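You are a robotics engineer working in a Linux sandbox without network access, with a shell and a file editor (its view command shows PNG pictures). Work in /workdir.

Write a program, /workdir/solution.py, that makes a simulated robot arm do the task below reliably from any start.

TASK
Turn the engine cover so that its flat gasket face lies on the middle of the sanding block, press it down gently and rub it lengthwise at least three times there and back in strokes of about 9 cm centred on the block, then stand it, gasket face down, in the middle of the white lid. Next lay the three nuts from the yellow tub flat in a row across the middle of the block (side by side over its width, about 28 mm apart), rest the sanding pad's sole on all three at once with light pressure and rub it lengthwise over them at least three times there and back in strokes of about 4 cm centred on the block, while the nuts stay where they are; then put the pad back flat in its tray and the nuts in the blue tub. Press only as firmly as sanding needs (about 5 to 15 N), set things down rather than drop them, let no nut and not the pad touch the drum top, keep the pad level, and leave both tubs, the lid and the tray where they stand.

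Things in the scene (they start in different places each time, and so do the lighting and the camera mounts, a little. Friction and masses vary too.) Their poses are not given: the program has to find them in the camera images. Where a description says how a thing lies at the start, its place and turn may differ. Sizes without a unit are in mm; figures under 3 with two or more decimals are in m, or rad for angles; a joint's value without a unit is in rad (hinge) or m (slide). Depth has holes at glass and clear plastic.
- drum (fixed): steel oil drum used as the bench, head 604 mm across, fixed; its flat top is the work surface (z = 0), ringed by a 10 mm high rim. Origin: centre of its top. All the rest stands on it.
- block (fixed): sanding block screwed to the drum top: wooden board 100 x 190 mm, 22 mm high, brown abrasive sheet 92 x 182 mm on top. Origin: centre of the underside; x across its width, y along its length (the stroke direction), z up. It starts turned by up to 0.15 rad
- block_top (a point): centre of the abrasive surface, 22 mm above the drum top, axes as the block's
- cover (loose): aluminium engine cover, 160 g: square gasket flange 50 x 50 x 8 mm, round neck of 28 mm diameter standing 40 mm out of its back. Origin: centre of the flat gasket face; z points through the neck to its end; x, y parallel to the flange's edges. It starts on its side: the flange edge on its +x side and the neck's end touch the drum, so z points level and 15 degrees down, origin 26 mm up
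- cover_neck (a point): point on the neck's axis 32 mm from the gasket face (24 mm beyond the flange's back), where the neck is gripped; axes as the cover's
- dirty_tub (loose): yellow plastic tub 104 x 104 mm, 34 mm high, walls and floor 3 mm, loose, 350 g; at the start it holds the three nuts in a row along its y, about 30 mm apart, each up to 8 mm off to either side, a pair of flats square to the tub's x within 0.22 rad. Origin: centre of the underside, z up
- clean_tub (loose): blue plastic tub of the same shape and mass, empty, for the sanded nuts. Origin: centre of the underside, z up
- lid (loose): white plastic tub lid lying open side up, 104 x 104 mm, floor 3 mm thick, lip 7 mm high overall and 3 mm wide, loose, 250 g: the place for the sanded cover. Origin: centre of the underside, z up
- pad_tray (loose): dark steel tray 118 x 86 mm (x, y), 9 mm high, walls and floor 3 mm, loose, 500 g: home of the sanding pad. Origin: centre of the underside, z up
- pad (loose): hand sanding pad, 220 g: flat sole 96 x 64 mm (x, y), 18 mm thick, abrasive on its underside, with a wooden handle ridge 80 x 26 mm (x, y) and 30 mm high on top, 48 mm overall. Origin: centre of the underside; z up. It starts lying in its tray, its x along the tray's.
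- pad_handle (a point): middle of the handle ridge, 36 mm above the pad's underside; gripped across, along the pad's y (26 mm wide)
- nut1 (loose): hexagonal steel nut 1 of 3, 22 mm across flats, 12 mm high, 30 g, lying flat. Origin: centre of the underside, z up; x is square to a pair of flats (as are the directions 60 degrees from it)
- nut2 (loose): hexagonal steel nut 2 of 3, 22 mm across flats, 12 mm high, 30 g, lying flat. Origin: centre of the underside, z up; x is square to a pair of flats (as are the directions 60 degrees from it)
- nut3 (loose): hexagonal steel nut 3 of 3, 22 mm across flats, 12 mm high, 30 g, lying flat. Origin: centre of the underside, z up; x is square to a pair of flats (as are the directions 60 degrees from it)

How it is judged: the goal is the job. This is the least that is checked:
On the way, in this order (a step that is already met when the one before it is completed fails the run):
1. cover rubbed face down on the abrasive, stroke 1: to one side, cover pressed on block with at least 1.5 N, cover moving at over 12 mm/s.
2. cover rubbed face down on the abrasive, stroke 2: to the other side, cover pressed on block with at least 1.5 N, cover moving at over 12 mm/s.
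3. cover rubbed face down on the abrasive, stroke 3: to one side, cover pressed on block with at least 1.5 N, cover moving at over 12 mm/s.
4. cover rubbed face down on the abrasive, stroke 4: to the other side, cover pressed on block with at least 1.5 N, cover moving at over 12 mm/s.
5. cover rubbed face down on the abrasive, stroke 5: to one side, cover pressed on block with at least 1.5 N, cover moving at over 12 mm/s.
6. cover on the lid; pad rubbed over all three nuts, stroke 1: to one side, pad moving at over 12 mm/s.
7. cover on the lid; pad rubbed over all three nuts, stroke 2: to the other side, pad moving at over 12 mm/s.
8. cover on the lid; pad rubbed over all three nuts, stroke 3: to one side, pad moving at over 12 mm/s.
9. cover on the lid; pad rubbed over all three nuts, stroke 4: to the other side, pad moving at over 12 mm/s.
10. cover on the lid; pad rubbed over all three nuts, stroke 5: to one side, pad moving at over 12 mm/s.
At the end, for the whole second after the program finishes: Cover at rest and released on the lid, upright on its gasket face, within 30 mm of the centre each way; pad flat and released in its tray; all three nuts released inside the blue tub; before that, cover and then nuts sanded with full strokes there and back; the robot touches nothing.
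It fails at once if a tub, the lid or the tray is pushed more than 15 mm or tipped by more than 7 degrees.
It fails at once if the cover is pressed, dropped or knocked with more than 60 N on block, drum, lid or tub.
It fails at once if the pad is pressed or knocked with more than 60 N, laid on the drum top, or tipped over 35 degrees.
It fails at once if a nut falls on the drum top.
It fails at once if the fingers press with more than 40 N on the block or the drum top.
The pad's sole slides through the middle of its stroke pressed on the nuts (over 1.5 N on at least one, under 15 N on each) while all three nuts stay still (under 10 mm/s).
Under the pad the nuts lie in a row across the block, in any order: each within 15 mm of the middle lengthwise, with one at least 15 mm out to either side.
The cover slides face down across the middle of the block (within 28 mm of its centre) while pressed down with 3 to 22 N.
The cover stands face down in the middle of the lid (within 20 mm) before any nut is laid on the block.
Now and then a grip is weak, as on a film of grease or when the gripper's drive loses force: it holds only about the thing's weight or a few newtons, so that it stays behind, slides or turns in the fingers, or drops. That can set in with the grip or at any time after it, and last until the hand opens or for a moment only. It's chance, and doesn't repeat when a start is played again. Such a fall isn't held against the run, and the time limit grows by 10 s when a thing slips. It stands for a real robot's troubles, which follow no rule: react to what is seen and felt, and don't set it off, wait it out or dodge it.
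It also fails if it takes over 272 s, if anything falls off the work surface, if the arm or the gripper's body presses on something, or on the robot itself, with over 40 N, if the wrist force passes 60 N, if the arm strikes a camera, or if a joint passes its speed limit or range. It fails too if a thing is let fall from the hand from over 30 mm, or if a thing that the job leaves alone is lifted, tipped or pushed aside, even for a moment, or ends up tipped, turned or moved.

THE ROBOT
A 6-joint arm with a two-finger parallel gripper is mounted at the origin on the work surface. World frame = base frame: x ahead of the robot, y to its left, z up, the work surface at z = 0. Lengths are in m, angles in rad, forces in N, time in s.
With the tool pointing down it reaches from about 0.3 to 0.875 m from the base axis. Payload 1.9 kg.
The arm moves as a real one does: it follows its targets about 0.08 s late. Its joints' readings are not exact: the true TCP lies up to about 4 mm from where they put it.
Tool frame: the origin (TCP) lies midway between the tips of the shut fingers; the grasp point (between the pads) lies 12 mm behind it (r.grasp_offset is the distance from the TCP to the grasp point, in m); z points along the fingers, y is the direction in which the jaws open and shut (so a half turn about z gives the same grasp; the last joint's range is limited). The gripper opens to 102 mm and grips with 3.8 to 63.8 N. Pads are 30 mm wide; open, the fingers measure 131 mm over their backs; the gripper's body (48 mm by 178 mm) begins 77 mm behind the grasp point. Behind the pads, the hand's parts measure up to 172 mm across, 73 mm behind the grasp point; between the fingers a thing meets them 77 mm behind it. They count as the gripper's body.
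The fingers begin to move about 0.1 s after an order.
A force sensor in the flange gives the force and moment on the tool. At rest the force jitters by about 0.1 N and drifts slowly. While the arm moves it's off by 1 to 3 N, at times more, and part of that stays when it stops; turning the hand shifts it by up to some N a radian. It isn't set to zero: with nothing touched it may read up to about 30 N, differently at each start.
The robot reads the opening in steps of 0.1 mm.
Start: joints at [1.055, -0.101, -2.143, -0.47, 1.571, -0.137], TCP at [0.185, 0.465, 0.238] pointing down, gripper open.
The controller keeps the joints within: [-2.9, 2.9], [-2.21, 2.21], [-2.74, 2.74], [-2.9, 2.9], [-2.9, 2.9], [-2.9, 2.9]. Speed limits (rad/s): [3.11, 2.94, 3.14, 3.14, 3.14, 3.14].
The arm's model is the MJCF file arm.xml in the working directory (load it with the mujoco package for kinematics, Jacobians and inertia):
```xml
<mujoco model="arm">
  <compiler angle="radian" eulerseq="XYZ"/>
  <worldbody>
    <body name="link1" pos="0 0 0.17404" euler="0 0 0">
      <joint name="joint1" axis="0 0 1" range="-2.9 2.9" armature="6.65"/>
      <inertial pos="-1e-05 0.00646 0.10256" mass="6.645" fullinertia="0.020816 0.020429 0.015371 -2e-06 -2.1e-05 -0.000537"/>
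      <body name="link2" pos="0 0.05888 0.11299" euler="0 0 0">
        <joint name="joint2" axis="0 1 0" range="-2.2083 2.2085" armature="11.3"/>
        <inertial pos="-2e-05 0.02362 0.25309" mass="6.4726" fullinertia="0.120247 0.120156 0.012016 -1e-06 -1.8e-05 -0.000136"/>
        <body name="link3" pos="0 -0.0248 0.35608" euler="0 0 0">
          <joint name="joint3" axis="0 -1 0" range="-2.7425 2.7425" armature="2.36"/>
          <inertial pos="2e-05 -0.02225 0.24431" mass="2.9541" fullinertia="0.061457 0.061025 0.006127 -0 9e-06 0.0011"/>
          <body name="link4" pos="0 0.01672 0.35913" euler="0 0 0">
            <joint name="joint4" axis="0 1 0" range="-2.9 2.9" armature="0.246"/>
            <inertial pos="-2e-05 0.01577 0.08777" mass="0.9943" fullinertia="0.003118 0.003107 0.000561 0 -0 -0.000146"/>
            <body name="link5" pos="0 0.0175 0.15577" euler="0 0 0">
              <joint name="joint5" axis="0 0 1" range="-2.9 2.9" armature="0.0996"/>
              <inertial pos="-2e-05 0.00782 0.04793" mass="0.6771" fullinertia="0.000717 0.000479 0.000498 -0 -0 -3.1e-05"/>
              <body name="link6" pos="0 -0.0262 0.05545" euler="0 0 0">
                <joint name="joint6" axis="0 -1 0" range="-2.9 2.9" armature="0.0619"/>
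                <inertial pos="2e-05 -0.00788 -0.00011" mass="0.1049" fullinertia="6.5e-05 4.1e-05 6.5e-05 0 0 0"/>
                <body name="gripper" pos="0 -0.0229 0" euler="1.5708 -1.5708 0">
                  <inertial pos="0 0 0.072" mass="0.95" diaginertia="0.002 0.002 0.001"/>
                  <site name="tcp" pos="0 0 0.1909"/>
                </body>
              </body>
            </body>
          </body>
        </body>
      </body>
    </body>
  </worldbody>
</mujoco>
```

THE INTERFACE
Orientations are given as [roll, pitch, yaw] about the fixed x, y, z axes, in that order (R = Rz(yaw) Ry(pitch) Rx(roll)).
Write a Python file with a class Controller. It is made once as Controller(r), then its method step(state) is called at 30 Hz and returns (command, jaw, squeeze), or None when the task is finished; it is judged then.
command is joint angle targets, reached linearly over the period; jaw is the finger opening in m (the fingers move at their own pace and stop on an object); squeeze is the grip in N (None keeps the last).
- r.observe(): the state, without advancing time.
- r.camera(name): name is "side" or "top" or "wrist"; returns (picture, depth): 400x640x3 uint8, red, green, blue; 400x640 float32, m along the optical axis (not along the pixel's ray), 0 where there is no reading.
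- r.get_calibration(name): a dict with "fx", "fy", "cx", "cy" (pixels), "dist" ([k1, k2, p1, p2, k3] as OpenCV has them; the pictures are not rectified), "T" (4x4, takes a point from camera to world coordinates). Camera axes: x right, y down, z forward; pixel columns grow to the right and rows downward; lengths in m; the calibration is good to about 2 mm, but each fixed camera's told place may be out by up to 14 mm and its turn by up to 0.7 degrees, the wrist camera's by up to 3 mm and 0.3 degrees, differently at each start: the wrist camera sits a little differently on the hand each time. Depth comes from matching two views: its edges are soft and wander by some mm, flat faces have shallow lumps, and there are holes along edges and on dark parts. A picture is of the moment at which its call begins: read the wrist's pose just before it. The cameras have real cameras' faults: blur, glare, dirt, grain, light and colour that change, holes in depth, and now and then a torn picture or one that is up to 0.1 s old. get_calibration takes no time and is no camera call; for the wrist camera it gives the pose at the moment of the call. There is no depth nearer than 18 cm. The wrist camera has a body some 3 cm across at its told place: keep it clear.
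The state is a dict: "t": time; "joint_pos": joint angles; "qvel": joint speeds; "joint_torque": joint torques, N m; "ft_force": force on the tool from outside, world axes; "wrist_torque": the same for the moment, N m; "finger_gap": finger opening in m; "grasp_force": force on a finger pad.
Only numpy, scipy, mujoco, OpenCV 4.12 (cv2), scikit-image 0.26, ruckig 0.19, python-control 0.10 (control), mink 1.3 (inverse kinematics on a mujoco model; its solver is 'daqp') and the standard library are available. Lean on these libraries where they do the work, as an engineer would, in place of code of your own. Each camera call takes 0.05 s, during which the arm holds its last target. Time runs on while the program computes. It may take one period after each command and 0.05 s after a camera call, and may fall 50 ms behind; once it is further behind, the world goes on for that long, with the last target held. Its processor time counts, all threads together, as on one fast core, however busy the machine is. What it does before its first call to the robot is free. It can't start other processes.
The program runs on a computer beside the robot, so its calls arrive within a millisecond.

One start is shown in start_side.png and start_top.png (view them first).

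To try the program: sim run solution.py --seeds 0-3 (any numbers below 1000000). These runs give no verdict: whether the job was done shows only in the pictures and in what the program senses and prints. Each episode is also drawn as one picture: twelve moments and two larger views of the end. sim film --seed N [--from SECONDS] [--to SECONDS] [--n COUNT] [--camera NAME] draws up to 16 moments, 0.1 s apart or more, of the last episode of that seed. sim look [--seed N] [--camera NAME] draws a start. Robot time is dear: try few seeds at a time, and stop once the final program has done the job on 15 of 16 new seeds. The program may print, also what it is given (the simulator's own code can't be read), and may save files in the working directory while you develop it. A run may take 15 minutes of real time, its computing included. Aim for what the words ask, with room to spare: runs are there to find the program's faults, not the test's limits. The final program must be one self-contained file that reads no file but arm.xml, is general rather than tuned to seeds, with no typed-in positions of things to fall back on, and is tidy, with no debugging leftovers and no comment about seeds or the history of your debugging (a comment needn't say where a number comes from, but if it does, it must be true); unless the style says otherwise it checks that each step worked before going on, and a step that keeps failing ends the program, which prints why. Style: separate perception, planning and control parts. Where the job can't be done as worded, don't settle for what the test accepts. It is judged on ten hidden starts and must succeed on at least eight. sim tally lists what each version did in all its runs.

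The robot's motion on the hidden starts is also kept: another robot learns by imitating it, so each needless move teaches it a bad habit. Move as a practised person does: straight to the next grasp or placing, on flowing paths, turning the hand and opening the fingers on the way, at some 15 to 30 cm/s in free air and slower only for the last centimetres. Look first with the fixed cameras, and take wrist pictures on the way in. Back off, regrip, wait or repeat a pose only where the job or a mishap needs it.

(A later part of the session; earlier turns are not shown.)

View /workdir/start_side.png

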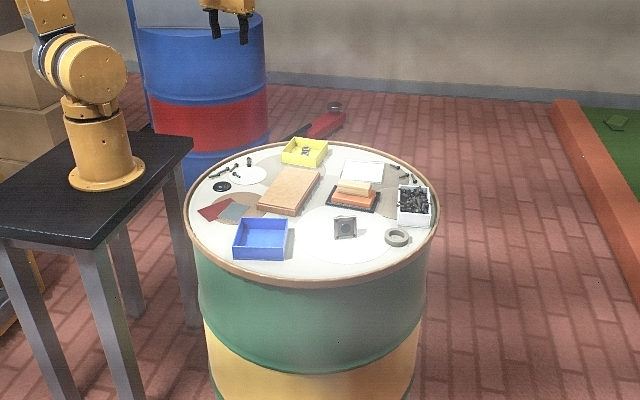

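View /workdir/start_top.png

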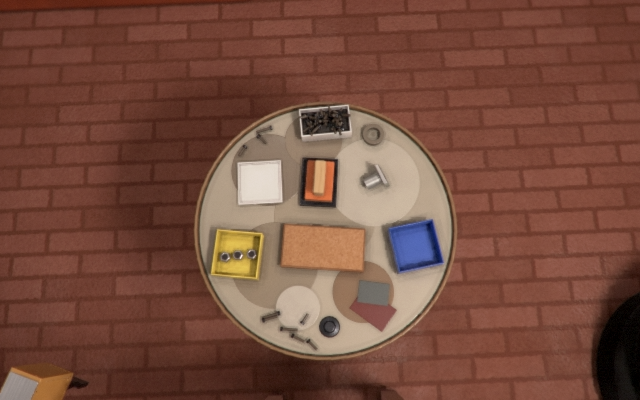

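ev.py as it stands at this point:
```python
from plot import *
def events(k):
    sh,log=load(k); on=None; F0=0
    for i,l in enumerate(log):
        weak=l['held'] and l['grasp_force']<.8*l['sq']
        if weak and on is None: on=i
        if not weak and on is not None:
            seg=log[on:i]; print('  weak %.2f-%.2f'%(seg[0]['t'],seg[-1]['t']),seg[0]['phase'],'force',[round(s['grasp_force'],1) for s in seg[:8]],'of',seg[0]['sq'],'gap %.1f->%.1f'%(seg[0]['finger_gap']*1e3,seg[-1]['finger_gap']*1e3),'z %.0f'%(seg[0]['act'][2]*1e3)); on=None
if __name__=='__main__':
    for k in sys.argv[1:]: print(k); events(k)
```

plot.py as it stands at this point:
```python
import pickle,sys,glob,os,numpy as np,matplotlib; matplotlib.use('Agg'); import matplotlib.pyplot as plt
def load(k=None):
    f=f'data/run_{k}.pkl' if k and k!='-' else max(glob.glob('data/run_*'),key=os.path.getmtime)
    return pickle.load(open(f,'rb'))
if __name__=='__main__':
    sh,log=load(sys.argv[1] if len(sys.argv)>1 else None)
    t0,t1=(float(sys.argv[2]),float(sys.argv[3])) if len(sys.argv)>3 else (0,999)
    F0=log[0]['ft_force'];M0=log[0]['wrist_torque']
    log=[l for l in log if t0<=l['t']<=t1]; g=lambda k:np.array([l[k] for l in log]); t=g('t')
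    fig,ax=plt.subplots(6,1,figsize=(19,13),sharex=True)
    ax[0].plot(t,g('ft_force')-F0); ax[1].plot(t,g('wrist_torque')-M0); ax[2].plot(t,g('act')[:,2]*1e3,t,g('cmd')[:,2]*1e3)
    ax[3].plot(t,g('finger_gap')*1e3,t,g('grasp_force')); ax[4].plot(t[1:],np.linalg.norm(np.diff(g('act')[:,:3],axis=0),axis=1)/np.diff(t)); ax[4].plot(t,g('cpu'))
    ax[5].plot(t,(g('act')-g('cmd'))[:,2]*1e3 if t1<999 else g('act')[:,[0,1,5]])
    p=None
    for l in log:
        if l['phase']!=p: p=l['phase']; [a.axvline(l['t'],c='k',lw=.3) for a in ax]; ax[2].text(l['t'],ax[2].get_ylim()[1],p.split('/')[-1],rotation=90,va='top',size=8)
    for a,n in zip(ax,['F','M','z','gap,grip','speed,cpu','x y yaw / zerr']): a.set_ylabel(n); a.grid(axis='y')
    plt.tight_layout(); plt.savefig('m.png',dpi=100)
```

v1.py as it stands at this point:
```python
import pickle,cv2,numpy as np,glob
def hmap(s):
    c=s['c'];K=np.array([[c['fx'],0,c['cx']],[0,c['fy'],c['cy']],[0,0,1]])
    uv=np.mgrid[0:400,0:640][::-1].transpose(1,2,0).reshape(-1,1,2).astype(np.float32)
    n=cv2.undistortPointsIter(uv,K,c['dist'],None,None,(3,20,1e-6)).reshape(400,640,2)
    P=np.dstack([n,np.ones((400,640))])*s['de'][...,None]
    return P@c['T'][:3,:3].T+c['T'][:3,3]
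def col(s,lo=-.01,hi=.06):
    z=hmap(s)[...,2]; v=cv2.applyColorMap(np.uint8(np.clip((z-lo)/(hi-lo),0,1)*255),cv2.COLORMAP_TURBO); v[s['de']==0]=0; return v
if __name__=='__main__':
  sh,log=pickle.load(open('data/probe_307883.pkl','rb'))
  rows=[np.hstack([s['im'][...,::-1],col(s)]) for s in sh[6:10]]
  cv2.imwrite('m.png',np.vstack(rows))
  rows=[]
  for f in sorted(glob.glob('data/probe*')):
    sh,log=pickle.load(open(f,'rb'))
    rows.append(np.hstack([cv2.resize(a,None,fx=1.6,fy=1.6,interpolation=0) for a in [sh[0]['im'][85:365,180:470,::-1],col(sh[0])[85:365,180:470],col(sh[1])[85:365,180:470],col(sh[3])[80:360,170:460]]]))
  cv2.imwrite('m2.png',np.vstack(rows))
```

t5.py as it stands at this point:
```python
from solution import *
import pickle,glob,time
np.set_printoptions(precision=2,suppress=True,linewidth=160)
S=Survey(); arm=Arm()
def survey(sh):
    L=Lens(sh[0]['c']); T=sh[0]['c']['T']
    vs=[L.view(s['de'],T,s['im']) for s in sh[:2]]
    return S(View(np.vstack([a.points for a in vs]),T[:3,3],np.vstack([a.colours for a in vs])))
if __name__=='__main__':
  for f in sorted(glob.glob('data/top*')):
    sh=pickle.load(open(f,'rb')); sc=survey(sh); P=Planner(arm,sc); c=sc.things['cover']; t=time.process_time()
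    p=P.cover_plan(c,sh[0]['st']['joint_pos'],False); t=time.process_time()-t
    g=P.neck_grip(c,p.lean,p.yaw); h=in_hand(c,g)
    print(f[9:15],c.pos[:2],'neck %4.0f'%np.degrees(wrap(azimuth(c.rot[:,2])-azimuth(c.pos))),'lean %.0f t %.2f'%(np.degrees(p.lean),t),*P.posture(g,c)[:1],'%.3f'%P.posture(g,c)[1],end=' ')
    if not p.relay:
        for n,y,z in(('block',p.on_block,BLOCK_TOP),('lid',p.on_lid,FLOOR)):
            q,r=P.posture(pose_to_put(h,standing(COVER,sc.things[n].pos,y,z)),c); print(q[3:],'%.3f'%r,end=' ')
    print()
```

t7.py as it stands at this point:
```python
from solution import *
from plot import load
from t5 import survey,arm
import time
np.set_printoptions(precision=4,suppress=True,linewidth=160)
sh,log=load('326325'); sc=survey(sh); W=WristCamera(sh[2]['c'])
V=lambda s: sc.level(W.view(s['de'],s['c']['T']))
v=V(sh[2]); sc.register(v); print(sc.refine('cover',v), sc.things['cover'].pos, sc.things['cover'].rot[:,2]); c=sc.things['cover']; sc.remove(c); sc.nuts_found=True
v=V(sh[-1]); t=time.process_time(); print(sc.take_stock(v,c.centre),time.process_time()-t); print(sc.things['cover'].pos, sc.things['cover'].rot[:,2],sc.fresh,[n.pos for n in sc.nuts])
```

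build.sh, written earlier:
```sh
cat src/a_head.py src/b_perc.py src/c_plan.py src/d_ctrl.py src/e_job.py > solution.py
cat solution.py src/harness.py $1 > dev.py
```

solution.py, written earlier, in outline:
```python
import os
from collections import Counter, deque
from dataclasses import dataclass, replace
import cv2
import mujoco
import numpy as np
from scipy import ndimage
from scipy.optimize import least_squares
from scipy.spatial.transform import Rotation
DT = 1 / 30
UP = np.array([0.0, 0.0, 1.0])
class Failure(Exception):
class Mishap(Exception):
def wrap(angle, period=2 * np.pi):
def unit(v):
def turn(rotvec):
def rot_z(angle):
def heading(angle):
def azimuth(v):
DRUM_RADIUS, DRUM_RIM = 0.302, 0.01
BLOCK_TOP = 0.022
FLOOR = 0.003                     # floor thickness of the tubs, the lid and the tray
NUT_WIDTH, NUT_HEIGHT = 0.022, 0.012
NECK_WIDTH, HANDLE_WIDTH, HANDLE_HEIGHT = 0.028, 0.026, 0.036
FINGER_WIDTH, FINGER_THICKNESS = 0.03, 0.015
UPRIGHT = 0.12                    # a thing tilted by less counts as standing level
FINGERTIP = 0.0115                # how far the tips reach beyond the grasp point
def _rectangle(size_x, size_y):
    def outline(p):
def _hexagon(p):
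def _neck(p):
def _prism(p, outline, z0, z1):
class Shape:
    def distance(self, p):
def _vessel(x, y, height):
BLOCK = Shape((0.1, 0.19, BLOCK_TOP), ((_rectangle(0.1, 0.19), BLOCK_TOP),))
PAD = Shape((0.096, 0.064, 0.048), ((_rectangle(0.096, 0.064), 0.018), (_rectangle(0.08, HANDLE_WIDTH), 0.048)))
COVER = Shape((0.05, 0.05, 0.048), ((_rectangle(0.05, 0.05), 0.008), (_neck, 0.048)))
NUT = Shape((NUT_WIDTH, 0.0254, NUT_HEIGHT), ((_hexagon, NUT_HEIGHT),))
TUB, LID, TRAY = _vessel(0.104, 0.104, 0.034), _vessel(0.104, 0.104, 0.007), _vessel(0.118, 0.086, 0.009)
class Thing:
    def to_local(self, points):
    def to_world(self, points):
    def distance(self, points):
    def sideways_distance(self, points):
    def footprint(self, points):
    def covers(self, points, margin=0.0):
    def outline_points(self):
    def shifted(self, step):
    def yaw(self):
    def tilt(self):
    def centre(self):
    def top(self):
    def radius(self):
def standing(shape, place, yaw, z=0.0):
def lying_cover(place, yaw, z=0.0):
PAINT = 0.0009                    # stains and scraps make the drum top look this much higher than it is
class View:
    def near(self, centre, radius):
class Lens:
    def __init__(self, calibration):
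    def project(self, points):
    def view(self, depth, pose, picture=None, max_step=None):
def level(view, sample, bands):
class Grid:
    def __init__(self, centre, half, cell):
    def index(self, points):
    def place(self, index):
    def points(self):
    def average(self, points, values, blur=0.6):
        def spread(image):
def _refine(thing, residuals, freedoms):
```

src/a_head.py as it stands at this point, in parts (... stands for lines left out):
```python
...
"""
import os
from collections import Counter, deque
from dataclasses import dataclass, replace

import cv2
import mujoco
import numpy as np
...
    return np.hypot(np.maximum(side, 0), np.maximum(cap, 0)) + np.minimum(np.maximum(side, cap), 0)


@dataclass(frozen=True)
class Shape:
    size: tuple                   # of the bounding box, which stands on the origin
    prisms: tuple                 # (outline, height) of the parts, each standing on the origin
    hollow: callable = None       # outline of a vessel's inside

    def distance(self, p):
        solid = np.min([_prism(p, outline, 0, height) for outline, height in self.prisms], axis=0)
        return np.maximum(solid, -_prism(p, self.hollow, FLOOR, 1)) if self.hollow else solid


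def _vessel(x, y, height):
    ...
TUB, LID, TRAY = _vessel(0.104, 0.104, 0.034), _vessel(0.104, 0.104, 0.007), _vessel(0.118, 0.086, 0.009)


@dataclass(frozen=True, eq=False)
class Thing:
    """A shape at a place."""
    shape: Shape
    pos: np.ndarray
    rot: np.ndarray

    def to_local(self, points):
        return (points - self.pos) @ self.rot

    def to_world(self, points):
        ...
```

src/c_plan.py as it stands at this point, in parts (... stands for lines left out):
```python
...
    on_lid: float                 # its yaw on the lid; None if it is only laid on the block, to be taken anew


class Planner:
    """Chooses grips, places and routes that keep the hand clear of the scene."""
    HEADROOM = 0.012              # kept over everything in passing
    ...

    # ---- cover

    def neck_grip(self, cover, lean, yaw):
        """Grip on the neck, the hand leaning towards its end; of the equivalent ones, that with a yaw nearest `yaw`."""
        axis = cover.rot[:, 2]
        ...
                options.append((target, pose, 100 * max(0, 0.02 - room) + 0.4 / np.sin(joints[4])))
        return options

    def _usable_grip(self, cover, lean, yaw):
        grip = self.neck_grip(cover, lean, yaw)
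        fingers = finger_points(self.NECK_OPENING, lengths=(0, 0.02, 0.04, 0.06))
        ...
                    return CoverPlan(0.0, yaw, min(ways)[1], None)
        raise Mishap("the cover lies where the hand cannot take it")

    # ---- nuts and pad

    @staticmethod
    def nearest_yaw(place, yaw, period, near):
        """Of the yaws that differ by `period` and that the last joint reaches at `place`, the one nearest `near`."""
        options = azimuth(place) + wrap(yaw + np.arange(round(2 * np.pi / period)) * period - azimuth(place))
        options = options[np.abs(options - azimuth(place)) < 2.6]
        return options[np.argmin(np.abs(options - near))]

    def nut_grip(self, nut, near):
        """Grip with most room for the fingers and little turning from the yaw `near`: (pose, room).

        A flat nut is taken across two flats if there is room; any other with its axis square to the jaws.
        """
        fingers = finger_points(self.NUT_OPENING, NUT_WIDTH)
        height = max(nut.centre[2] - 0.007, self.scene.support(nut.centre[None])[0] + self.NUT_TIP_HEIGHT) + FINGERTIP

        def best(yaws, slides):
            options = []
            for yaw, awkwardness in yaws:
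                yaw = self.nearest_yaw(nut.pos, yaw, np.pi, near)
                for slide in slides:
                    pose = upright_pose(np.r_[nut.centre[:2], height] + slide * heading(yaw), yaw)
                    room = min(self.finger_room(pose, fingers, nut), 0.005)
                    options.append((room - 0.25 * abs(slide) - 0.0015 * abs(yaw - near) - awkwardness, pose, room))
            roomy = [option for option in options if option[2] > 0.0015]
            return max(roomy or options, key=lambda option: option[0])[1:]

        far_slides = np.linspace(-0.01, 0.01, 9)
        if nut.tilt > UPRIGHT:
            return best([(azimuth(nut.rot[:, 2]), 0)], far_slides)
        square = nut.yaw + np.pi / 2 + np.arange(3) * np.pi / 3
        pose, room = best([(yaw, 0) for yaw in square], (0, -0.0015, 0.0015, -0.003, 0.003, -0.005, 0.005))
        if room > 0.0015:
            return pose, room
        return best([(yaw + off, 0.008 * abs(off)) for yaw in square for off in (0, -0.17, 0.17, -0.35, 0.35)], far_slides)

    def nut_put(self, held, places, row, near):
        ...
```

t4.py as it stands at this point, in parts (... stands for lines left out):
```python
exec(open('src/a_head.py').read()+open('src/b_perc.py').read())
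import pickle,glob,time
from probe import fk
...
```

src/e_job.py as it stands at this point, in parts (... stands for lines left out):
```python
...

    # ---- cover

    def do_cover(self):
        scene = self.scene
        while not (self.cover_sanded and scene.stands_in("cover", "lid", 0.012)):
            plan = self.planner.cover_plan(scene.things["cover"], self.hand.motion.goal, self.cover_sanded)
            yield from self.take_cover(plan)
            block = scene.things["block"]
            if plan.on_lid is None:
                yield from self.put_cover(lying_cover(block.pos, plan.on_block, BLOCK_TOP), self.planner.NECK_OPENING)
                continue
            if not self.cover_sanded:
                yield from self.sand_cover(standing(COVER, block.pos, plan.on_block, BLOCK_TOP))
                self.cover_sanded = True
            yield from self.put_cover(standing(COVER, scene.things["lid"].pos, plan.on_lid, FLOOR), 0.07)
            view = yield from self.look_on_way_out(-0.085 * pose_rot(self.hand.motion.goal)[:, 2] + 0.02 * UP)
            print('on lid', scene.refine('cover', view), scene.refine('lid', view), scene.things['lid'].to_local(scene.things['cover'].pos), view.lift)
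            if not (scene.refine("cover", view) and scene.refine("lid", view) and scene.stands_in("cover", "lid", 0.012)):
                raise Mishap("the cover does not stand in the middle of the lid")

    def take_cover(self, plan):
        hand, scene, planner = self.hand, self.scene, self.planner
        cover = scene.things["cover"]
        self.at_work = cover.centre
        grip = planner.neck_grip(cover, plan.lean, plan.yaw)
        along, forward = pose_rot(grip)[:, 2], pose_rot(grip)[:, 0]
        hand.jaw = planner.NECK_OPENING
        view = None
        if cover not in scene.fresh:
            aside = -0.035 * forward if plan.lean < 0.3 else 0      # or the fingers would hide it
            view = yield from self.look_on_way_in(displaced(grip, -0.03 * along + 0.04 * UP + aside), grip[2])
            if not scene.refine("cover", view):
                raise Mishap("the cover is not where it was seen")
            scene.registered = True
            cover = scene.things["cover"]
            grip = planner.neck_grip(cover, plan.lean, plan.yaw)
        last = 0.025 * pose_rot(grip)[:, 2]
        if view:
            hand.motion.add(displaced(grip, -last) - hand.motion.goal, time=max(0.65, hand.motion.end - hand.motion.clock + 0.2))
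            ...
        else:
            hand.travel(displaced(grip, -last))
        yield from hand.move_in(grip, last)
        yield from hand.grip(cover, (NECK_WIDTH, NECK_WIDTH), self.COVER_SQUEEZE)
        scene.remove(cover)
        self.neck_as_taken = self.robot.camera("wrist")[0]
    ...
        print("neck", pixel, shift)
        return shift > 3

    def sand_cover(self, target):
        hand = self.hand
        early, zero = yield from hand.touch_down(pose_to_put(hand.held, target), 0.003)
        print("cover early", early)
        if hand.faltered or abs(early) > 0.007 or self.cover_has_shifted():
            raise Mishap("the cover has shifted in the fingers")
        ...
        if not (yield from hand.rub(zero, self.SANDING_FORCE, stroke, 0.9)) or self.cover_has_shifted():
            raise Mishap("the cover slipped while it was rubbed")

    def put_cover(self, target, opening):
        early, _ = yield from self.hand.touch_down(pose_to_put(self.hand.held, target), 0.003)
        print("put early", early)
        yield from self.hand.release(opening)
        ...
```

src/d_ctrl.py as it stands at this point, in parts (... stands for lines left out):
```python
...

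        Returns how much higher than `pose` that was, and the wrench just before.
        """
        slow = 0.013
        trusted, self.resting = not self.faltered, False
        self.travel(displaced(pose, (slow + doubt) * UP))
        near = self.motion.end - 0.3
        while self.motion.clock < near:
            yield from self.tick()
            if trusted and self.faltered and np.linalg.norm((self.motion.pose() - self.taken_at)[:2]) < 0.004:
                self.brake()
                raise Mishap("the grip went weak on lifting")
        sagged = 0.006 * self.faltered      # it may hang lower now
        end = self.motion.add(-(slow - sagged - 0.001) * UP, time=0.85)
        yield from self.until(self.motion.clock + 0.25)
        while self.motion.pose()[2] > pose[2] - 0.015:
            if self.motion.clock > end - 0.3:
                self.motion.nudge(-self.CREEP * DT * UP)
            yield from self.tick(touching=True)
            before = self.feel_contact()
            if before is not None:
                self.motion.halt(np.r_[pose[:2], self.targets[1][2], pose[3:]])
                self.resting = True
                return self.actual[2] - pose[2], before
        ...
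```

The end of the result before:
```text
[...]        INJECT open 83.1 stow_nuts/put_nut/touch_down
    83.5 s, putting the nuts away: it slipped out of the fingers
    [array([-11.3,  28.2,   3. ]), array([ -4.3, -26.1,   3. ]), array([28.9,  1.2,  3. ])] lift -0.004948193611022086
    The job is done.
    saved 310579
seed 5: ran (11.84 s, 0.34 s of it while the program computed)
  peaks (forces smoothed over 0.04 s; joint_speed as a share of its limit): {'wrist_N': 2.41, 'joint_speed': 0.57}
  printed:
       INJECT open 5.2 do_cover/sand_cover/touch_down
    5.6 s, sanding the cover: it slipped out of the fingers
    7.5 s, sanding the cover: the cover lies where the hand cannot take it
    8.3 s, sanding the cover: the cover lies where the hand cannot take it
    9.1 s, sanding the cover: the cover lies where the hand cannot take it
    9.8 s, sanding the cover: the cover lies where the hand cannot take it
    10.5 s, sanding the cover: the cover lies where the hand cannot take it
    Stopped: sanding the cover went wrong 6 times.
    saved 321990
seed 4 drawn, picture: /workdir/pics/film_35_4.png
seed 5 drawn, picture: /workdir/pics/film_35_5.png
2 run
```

```bash
cd /workdir; python ev.py 310579; cat > shots.py <<'E'
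from plot import *
import cv2
from v1 import col
def show(k,ts,out='m.png',depth=False):
    sh,log=load(k); w=[s for s in sh if s['n']=='wrist']; ims=[]
    for t in ts:
        s=min(w,key=lambda s:abs(s['st']['t']-t)); im=s['im'][:320,:,::-1].copy(); cv2.putText(im,'%s %.1f'%(k,s['st']['t']),(5,20),0,.6,(0,255,255),2); ims.append(im)
        if depth: ims.append(col(s)[:320])
    return ims
def save(ims,out='m.png'):
    while len(ims)%3: ims.append(ims[0]*0)
    cv2.imwrite(out,np.vstack([np.hstack(ims[i:i+3]) for i in range(0,len(ims),3)]))
if __name__=='__main__': save(show(sys.argv[1],[float(a) for a in sys.argv[2:]]))
E
python -c "
from shots import *
save(show('321990',[7.5],depth=True)+show('310579',[8,13,17.5,46,62,85.5,91]))"
```

View /workdir/m.png

```text
310579
  weak 5.93-6.53 do_cover/sand_cover/touch_down force [0.7, 1.5, 0.0, 0.0, 0.0, 0.0, 0.0, 0.0] of 35.0 gap 29.4->0.4 z 91
  weak 11.11-11.44 do_cover/sand_cover/touch_down force [23.9, 0.0, 0.0, 0.0, 0.0, 0.0, 0.0, 0.0] of 35.0 gap 22.0->0.4 z 43
  weak 14.80-18.73 recover force [19.6, 8.3, 6.6, 6.3, 6.2, 6.2, 6.2, 6.2] of 35.0 gap 27.6->0.4 z 23
  weak 44.18-44.68 do_nuts/lay_nuts/put_nut/touch_down force [0.0, 0.0, 0.0, 0.0, 0.0, 0.0, 0.0, 0.0] of 14.0 gap 23.6->0.5 z 68
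  weak 60.10-60.70 do_nuts/use_pad/sand_nuts/touch_down force [0.0, 0.0, 0.0, 0.0, 0.0, 0.0, 0.0, 0.0] of 22.0 gap 27.8->0.4 z 88
  weak 83.27-83.77 stow_nuts/put_nut/touch_down force [0.0, 0.0, 0.0, 0.0, 0.0, 0.0, 0.0, 0.0] of 14.0 gap 23.7->0.5 z 67
```

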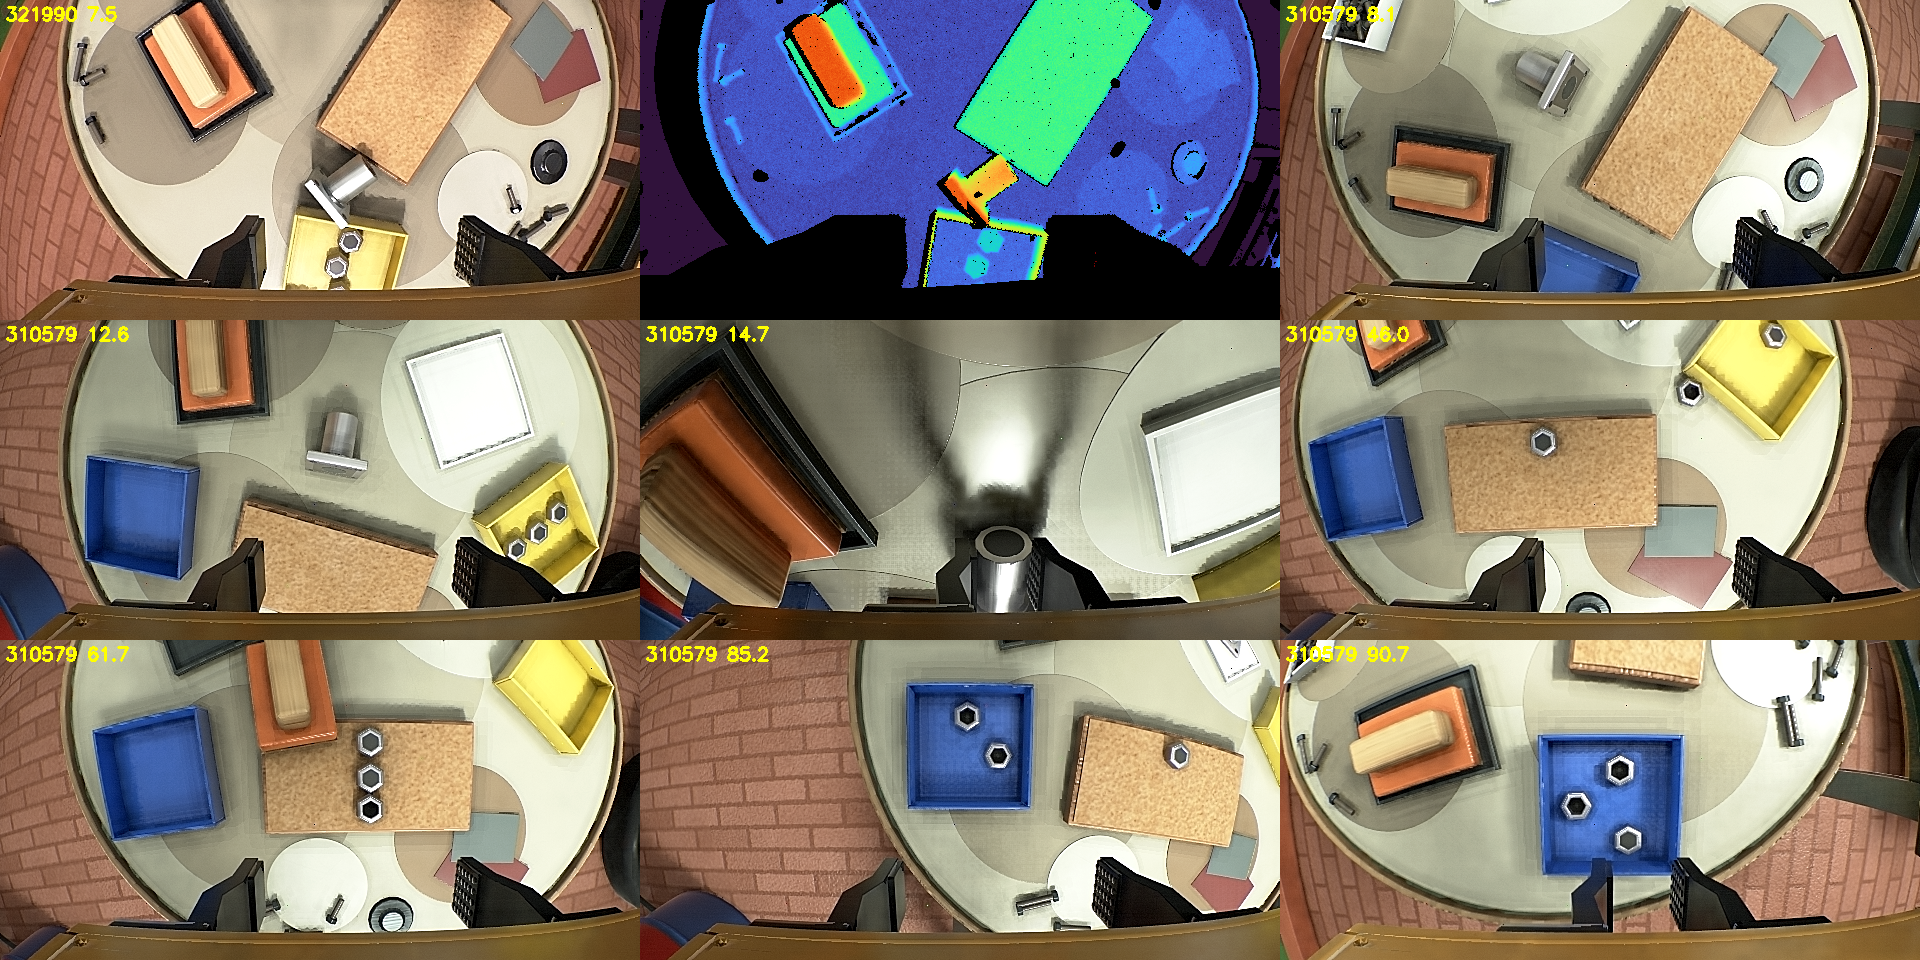

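```bash
cd /workdir; python - <<'E'
def rep(s,a,b):
    assert a in s,a
    return s.replace(a,b)
s=open('src/c_plan.py').read()
a=s.index('@dataclass\nclass CoverPlan'); b=s.index('class Planner')
s=s[:a]+'''@dataclass
class CoverPlan:
    held: Thing                   # the cover in the hand's frame
    width: float                  # of the part that is gripped
    opening: float
    on_block: Thing
    on_lid: Thing                 # None if the cover is only laid on the block, to be taken anew


'''+s[b:]
a=s.index('    def neck_grip'); b=s.index('    def _puts')
s=s[:a]+'''    @staticmethod
    def _neck_grip(cover, lean, flip=0.0, roll=0.0, along=0.031, back=0.0):
        """Grip on the neck of a cover that is not upright, the hand leaning towards the neck's end."""
        axis = cover.rot[:, 2]
        rot = turn(roll * axis) @ turn(lean * unit(np.cross(UP, axis))) @ rot_z(azimuth(axis) + flip) @ POINTING_DOWN
        point = cover.to_world([0, 0, along])
        lowest = point[2] + np.min(finger_points(0.0) @ rot[2])
        back += max(0.0, cover.outline_points()[:, 2].min() + 0.004 - lowest) / np.cos(lean)
        return make_pose(point - back * rot[:, 2], rot)

    def _working_grips(self, cover, near):
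        """Grips on the neck with which the cover can be stood on its face, the best first."""
        if cover.tilt < 0.6:
            for k in (0, 1, -1, 2, -2, 3):
                yaw = self.nearest_yaw(cover.pos, near + k * np.pi / 6, np.pi, near)
                yield make_pose(cover.to_world([0, 0, 0.034]), cover.rot @ rot_z(yaw - cover.yaw) @ POINTING_DOWN)
        else:
            for share in (0.43, 0.48, 0.38, 0.33, 0.29):
                yield self._neck_grip(cover, share * cover.tilt)

    def _moving_grips(self, cover):
        """Grips that only serve to move the cover, the best first: (pose, width, opening)."""
        outward = np.cos(azimuth(cover.rot[:, 2]) - azimuth(cover.pos)) > 0
        flips = (0.0, np.pi) if outward else (np.pi, 0.0)
        if 0.3 < cover.tilt < 2.4:
            for (back, opening), roll, along, lean, flip in product(((0, self.NECK_OPENING), (0.003, 0.036), (0.006, 0.036)),
                                                                    (0, 0.35, -0.35), (0.031, 0.038), (0, 0.3), flips):
                yield self._neck_grip(cover, lean, flip, roll, along, back), NECK_WIDTH, opening
        for across, lean, side, back in product(sorted(cover.rot.T[:2], key=lambda edge: abs(edge[2])), (0, 0.6, -0.6), (1, -1), (0.004, 0.012)):
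            along = turn(lean * across) @ unit(across * across[2] - UP)
            rot = np.c_[np.cross(side * across, along), side * across, along]
            yield make_pose(cover.to_world([0, 0, 0.004]) - back * along, rot), COVER.size[0], 0.06

'''+s[b:]
a=s.index('    def _usable_grip'); b=s.index('    # ---- nuts and pad')
s=s[:a]+'''    def _usable(self, grip, cover, opening):
        fingers = finger_points(opening, lengths=(0, 0.01, 0.02, 0.04, 0.06))
        return (np.min(fingers @ pose_rot(grip)[2]) + grip[2] > 0.002 and self.finger_room(grip, fingers, cover) > 0.0015
                and self.posture(grip, cover)[1] > 0.008
                and self.arm.reach(displaced(grip, 0.13 * UP - 0.03 * pose_rot(grip)[:, 2])) is not None)

    def cover_plan(self, cover, near, sanded):
        """Take the cover with the hand leaning one way, so that it stands with the hand leaning the other way."""
        def turning(*poses):
            return np.linalg.norm(np.diff(np.array(poses)[:, 3:], axis=0), axis=1).sum()

        block, lid = self.scene.things["block"], self.scene.things["lid"]
        yaws = cover.yaw + np.arange(24) * np.pi / 12
        for grip in self._working_grips(cover, near):
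            if not self._usable(grip, cover, self.NECK_OPENING):
                continue
            held = in_hand(cover, grip)
            on_block = [(None, grip, 0.0)] if sanded else self._puts(
                held, [standing(COVER, block.pos, yaw, BLOCK_TOP) for yaw in yaws], 0.045 * block.rot[:, 1])
            on_lid = self._puts(held, [standing(COVER, lid.pos, yaw, FLOOR) for yaw in yaws])
            if on_block and on_lid:
                first, second = min(product(on_block, on_lid), key=lambda way: turning(grip, way[0][1], way[1][1]) + way[0][2] + way[1][2])
                return CoverPlan(held, NECK_WIDTH, self.NECK_OPENING, first[0], second[0])

        # The arm cannot lean that way, or there is no room: lay the cover on the block, turned, and take it anew.
        lying = [lying_cover(block.pos, azimuth(block.pos) + side * 1.75, BLOCK_TOP) for side in (-1, 1)]
        targets = [replace(target, rot=target.rot @ rot_z(k * np.pi / 2)) for target in lying for k in range(4)]
        for grip, width, opening in self._moving_grips(cover):
            if self._usable(grip, cover, opening):
                held = in_hand(cover, grip)
                fingers = finger_points(opening)
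                ways = [way for way in self._puts(held, targets) if np.min(fingers @ pose_rot(way[1])[2]) + way[1][2] > BLOCK_TOP]
                if ways:
                    return CoverPlan(held, width, opening, min(ways, key=lambda way: turning(grip, way[1]))[0], None)
        raise Failure("the cover lies where the hand cannot take it")

'''+s[b:]
open('src/c_plan.py','w').write(s)
s=open('src/a_head.py').read()
s=rep(s,"from dataclasses import dataclass, replace\n","from dataclasses import dataclass, replace\nfrom itertools import product\n")
open('src/a_head.py','w').write(s)

s=open('src/e_job.py').read()
a=s.index('    def do_cover'); b=s.index('            view = yield from self.look_on_way_out(-0.085')
s=s[:a]+'''    def do_cover(self):
        scene = self.scene
        while not (self.cover_sanded and scene.stands_in("cover", "lid", 0.012)):
            plan = self.planner.cover_plan(scene.things["cover"], self.hand.motion.goal[5], self.cover_sanded)
            yield from self.take_cover(plan)
            if plan.on_lid is None:
                yield from self.put_cover(plan.on_block, "block", plan.opening)
                continue
            if not self.cover_sanded:
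                yield from self.sand_cover(plan.on_block)
                self.cover_sanded = True
            yield from self.put_cover(plan.on_lid, "lid", 0.07)
'''+s[b:]
a=s.index('    def take_cover'); b=s.index('        last = 0.025')
s=s[:a]+'''    def take_cover(self, plan):
        hand, scene = self.hand, self.scene
        cover = scene.things["cover"]
        self.at_work, hand.jaw = cover.centre, plan.opening
        grip = pose_to_put(plan.held, cover)
        view = None
        if cover not in scene.fresh:
            forward, _, along = pose_rot(grip).T
            aside = -0.035 * forward * (forward[2] > -0.3)      # or the fingers would hide it
            view = yield from self.look_on_way_in(displaced(grip, -0.03 * along + 0.04 * UP + aside), grip[2])
            if not scene.refine("cover", view):
                raise Mishap("the cover is not where it was seen")
            scene.registered = True
            cover = scene.things["cover"]
            grip = pose_to_put(plan.held, cover)
'''+s[b:]
s=rep(s,"(NECK_WIDTH, NECK_WIDTH), self.COVER","(plan.width, plan.width), self.COVER")
s=rep(s,'''    def sand_cover(self, target):
        hand = self.hand
        early, zero = yield from hand.touch_down(pose_to_put(hand.held, target), 0.003)
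''','''    def centred(self, target, name):
        """The planned pose of the cover, moved over where the fixture is now known to be."""
        return target.shifted((self.scene.things[name].pos - target.centre) * [1, 1, 0])

    def sand_cover(self, target):
        hand = self.hand
        early, zero = yield from hand.touch_down(pose_to_put(hand.held, self.centred(target, "block")), 0.003)
''')
s=rep(s,'''    def put_cover(self, target, opening):
''','''    def put_cover(self, target, name, opening):
        target = self.centred(target, name)
''')
s=rep(s,"TRIES = 6","TRIES = 10")
open('src/e_job.py','w').write(s)

s=open('src/d_ctrl.py').read()
a=s.index('        slow = 0.013'); b=s.index('        while self.motion.pose()[2] > pose[2] - 0.015')
s=s[:a]+'''        trusted, self.resting = not self.faltered, False
        above = displaced(pose, (0.013 + doubt) * UP)
        lifted = self.motion.goal - pose
        if trusted or np.abs(np.delete(lifted, 2)).max() > 0.005 or lifted[2] > 0.02:
            self.travel(above)
        near = self.motion.end - 0.3
        while self.motion.clock < near:
            yield from self.tick()
            if trusted and self.faltered and np.linalg.norm((self.motion.pose() - self.taken_at)[:2]) < 0.004:
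                self.motion.halt(self.motion.pose())
                raise Mishap("the grip went weak on lifting")
        doubt += 0.005 * self.faltered          # it may hang lower now
        end = self.motion.add(min(0.0, pose[2] + doubt + 0.001 - self.motion.goal[2]) * UP, time=0.85)
        yield from self.until(self.motion.clock + 0.25)
'''+s[b:]
s=rep(s,"self.motion.halt(np.r_[pose[:2], self.targets[1][2], pose[3:]])","self.motion.halt(np.r_[self.motion.goal[:2], self.targets[1][2], self.motion.goal[3:]])")
open('src/d_ctrl.py','w').write(s)
E
sh build.sh "h_fault.py f1.py"; cat > t7.py <<'E'
from solution import *
from plot import load
from t5 import survey,arm
import time,glob,pickle
np.set_printoptions(precision=3,suppress=True,linewidth=160)
sh,log=load('321990'); sc=survey(sh); W=WristCamera(sh[2]['c'])
V=lambda s: sc.level(W.view(s['de'],s['c']['T']))
v=V(sh[3]); sc.register(v); print(sc.refine('cover',v)); c=sc.things['cover']; sc.remove(c)
v=V(sh[5]); sc.take_stock(v,c.centre); c=sc.things['cover']; print(c.pos,c.rot,c.tilt)
P=Planner(arm,sc); t=time.process_time(); p=P.cover_plan(c,0,False); print(time.process_time()-t,pose_to_put(p.held,c),p.width,p.opening,p.on_lid,pose_to_put(p.held,p.on_block))
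# every start, and an upside-down cover
for f in sorted(glob.glob('data/top*')):
    sh=pickle.load(open(f,'rb')); sc=survey(sh); P=Planner(arm,sc); c=sc.things['cover']; t=time.process_time()
    p=P.cover_plan(c,1.2,False); print(f[9:15],'%.2f'%(time.process_time()-t),pose_to_put(p.held,c)[3:],pose_to_put(p.held,p.on_block)[3:],p.on_lid and pose_to_put(p.held,p.on_lid)[3:],end=' ')
    if p.on_lid is None: sc.things['cover']=p.on_block; print(P.cover_plan(p.on_block,0,False).on_lid is not None,end='')
    c=sc.things['cover']=Thing(COVER,c.centre*[1,1,0]+.048*UP,turn([np.pi,0,0]))
    try: p=P.cover_plan(c,1.2,False); print(' inv',p.width)
    except Failure: print(' inv none')
E
python t7.py; sim film --seed 4 --from 10.3 --to 11.4 --n 8 --camera wrist
```

```text
True
[0.504 0.141 0.025] [[-0.046  0.924 -0.379]
 [-0.113 -0.382 -0.917]
 [-0.993  0.001  0.122]] 1.4487199685189611
0.09890417799999973 [ 0.492  0.112  0.035  0.    -0.     1.179] 0.028 0.036 None [ 0.485 -0.009  0.046  0.378 -0.067  1.392]
311183 0.04 [ 0.787 -0.032 -1.611] [-0.997  0.311 -1.873] [-0.997  0.311 -1.873]  inv 0.05
314636 0.04 [-0.746  0.253  1.244] [0.937 0.462 2.029] [0.937 0.462 2.029]  inv 0.05
317079 0.03 [ 0.485 -0.621 -2.478] [-0.834  0.629 -2.217] [-0.834  0.629 -2.217]  inv 0.05
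317231 0.04 [-0.342  0.606  0.514] [-1.095  0.305 -1.842] [-1.095  0.305 -1.842]  inv 0.05
323845 0.04 [ 0.023  0.604 -0.039] [ 1.227 -0.048  1.532] [ 1.227 -0.048  1.532]  inv 0.05
326203 0.01 [ 0.     0.    -0.218] [-0.     0.    -1.353] None True inv 0.05
327409 0.01 [ 0.   -0.   -0.23] [ 0.     0.    -1.407] None True inv 0.05
330287 0.03 [-0.601 -0.51   2.274] [1.028 0.187 1.751] [1.028 0.187 1.751]  inv 0.05
333624 0.04 [ 0.155 -0.679 -2.918] [-0.962  0.605 -2.132] [-0.962  0.605 -2.132]  inv 0.05
334906 0.01 [-0.     0.    -0.055] [ 0.     0.    -1.376] None True inv 0.05
339548 0.03 [-0.712 -0.338  2.014] [0.944 0.448 2.014] [0.944 0.448 2.014]  inv 0.05
341226 0.04 [ 0.665 -0.208 -1.874] [ 1.135 -0.046  1.53 ] [ 1.135 -0.046  1.53 ]  inv 0.05
342017 0.04 [ 0.273 -0.739 -2.788] [-0.949  0.437 -2.003] [-0.949  0.437 -2.003]  inv 0.05
343633 0.04 [-0.74  -0.272  1.923] [ 1.029 -0.179  1.399] [ 1.029 -0.179  1.399]  inv 0.05
344618 0.04 [ 0.507 -0.478 -2.327] [ 1.106 -0.261  1.339] [ 1.106 -0.261  1.339]  inv 0.05
345447 0.04 [-0.675 -0.407  2.113] [0.895 0.539 2.113] [0.895 0.539 2.113]  inv 0.05
346208 0.04 [ 0.015  0.696 -0.022] [-1.091  0.318 -1.855] [-1.091  0.318 -1.855]  inv 0.05
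349450 0.04 [-0.657  0.435  0.986] [-0.935 -0.466 -1.108] [-0.935 -0.466 -1.108]  inv 0.05
349591 0.04 [ 0.491 -0.494 -2.359] [ 1.136 -0.003  1.568] [ 1.136 -0.003  1.568]  inv 0.05
351632 0.04 [ 0.526 -0.457 -2.286] [-0.858  0.745 -2.286] [-0.858  0.745 -2.286]  inv 0.05
picture: /workdir/pics/part_4_4.png
```

View /workdir/pics/part_4_4.png

```bash
cd /workdir; cat > f2.py <<'E'
FAULTS = [('sand_cover/touch_down', 1, lambda d, t: d > 0.07, 'open', 0.25),
          ('sand_cover/rub', 1, lambda d, t: t > 2.2, 'weak', 0.3),
          ('lay_nuts/put_nut/touch_down', 1, lambda d, t: d > 0.012, 'open', 0.15),
          ('sand_nuts/rub', 1, lambda d, t: t > 1.6, 'weak', 5),
          ('use_pad/touch_down', 1, lambda d, t: d < 0.12, 'open', 0.25),
          ('stow_nuts/put_nut/touch_down', 1, lambda d, t: d > 0.06, 'open', 0.15)]
E
sh build.sh "h_fault.py f2.py"; sim run dev.py --seeds 5,6 | grep -v "room\|match\|neck \|nut early"
```

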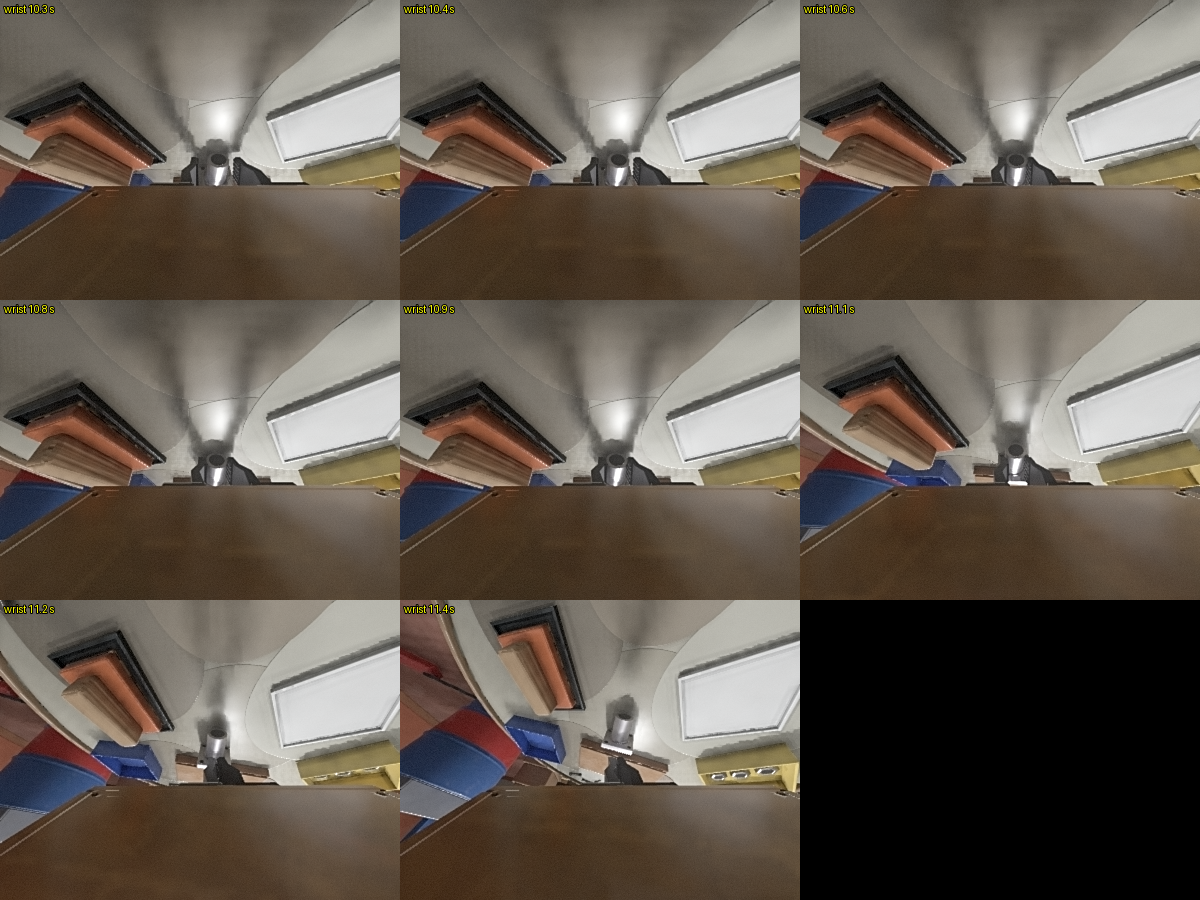

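```text
seed 5: ran (8.96 s, 0.33 s of it while the program computed)
  peaks (forces smoothed over 0.04 s; joint_speed as a share of its limit): {'wrist_N': 2.68, 'joint_speed': 0.59}
  printed:
       INJECT open 5.1 do_cover/sand_cover/touch_down
    5.5 s, sanding the cover: it slipped out of the fingers
    Stopped: the cover lies where the hand cannot take it.
    saved 321990
seed 6: ran (117.06 s, 1.04 s of it while the program computed)
  peaks (forces smoothed over 0.04 s; joint_speed as a share of its limit): {'wrist_N': 24.03, 'joint_speed': 0.69}
  printed:
       INJECT open 6.0 do_cover/sand_cover/touch_down
    6.4 s, sanding the cover: it slipped out of the fingers
    cover early 0.0026781874255841706
    12.3 s, sanding the cover: the cover has shifted in the fingers
    cover early -6.490248139123106e-05
    19.5 s, sanding the cover: the cover slipped while it was rubbed
    cover early 2.619728713401659e-05
       INJECT weak 26.8 do_cover/sand_cover/rub
    26.8 s, sanding the cover: the cover slipped while it was rubbed
    cover early 3.1004067008746916e-05
    put early -0.0005706159191549223
    on lid True True [0.0007 0.0002 0.003 ] -0.0012315766124331813
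    [array([ -2.4, -30.6,   3. ]), array([ 4.6, 28.1,  3. ]), array([-3.7, -0.3,  3. ])] lift -0.0015878879398977855
       INJECT open 46.3 do_nuts/lay_nuts/put_nut/touch_down
    46.7 s, sanding the nuts: it slipped out of the fingers
    [array([28.3,  1.3, 22. ]), array([-28.1,   0.6,  22. ]), array([ 0.7,  1. , 22. ])] lift -0.001327432422925133
    pad early 0.0006359159993547941
       INJECT weak 71.2 do_nuts/use_pad/sand_nuts/rub
    71.5 s, sanding the nuts: the pad slipped while it was rubbed
    74.9 s, sanding the nuts: the grip went weak on lifting
    pad early 8.287342861959535e-05
    levelled [-0.     -0.0013]
       INJECT open 86.1 do_nuts/use_pad/touch_down
    86.3 s, sanding the nuts: the grip went weak on lifting
    tray early -0.0004589576691301431
    pad [-0.0008 -0.0012  0.0023]
    [array([-27.9,  -0.7,  22. ]), array([28.3, -0.1, 22. ]), array([ 1. ,  0.1, 22. ])] lift -0.0013386821081790535
       INJECT open 98.1 stow_nuts/put_nut/touch_down
    98.5 s, putting the nuts away: it slipped out of the fingers
    [array([-26.7,   0.2,   3. ]), array([-0.2,  0.7,  3. ]), array([27.3,  0.5,  3. ])] lift -0.0007970882851252507
    The job is done.
    saved 345619
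seed 5 drawn, picture: /workdir/pics/film_37_5.png
seed 6 drawn, picture: /workdir/pics/film_37_6.png
2 run
```

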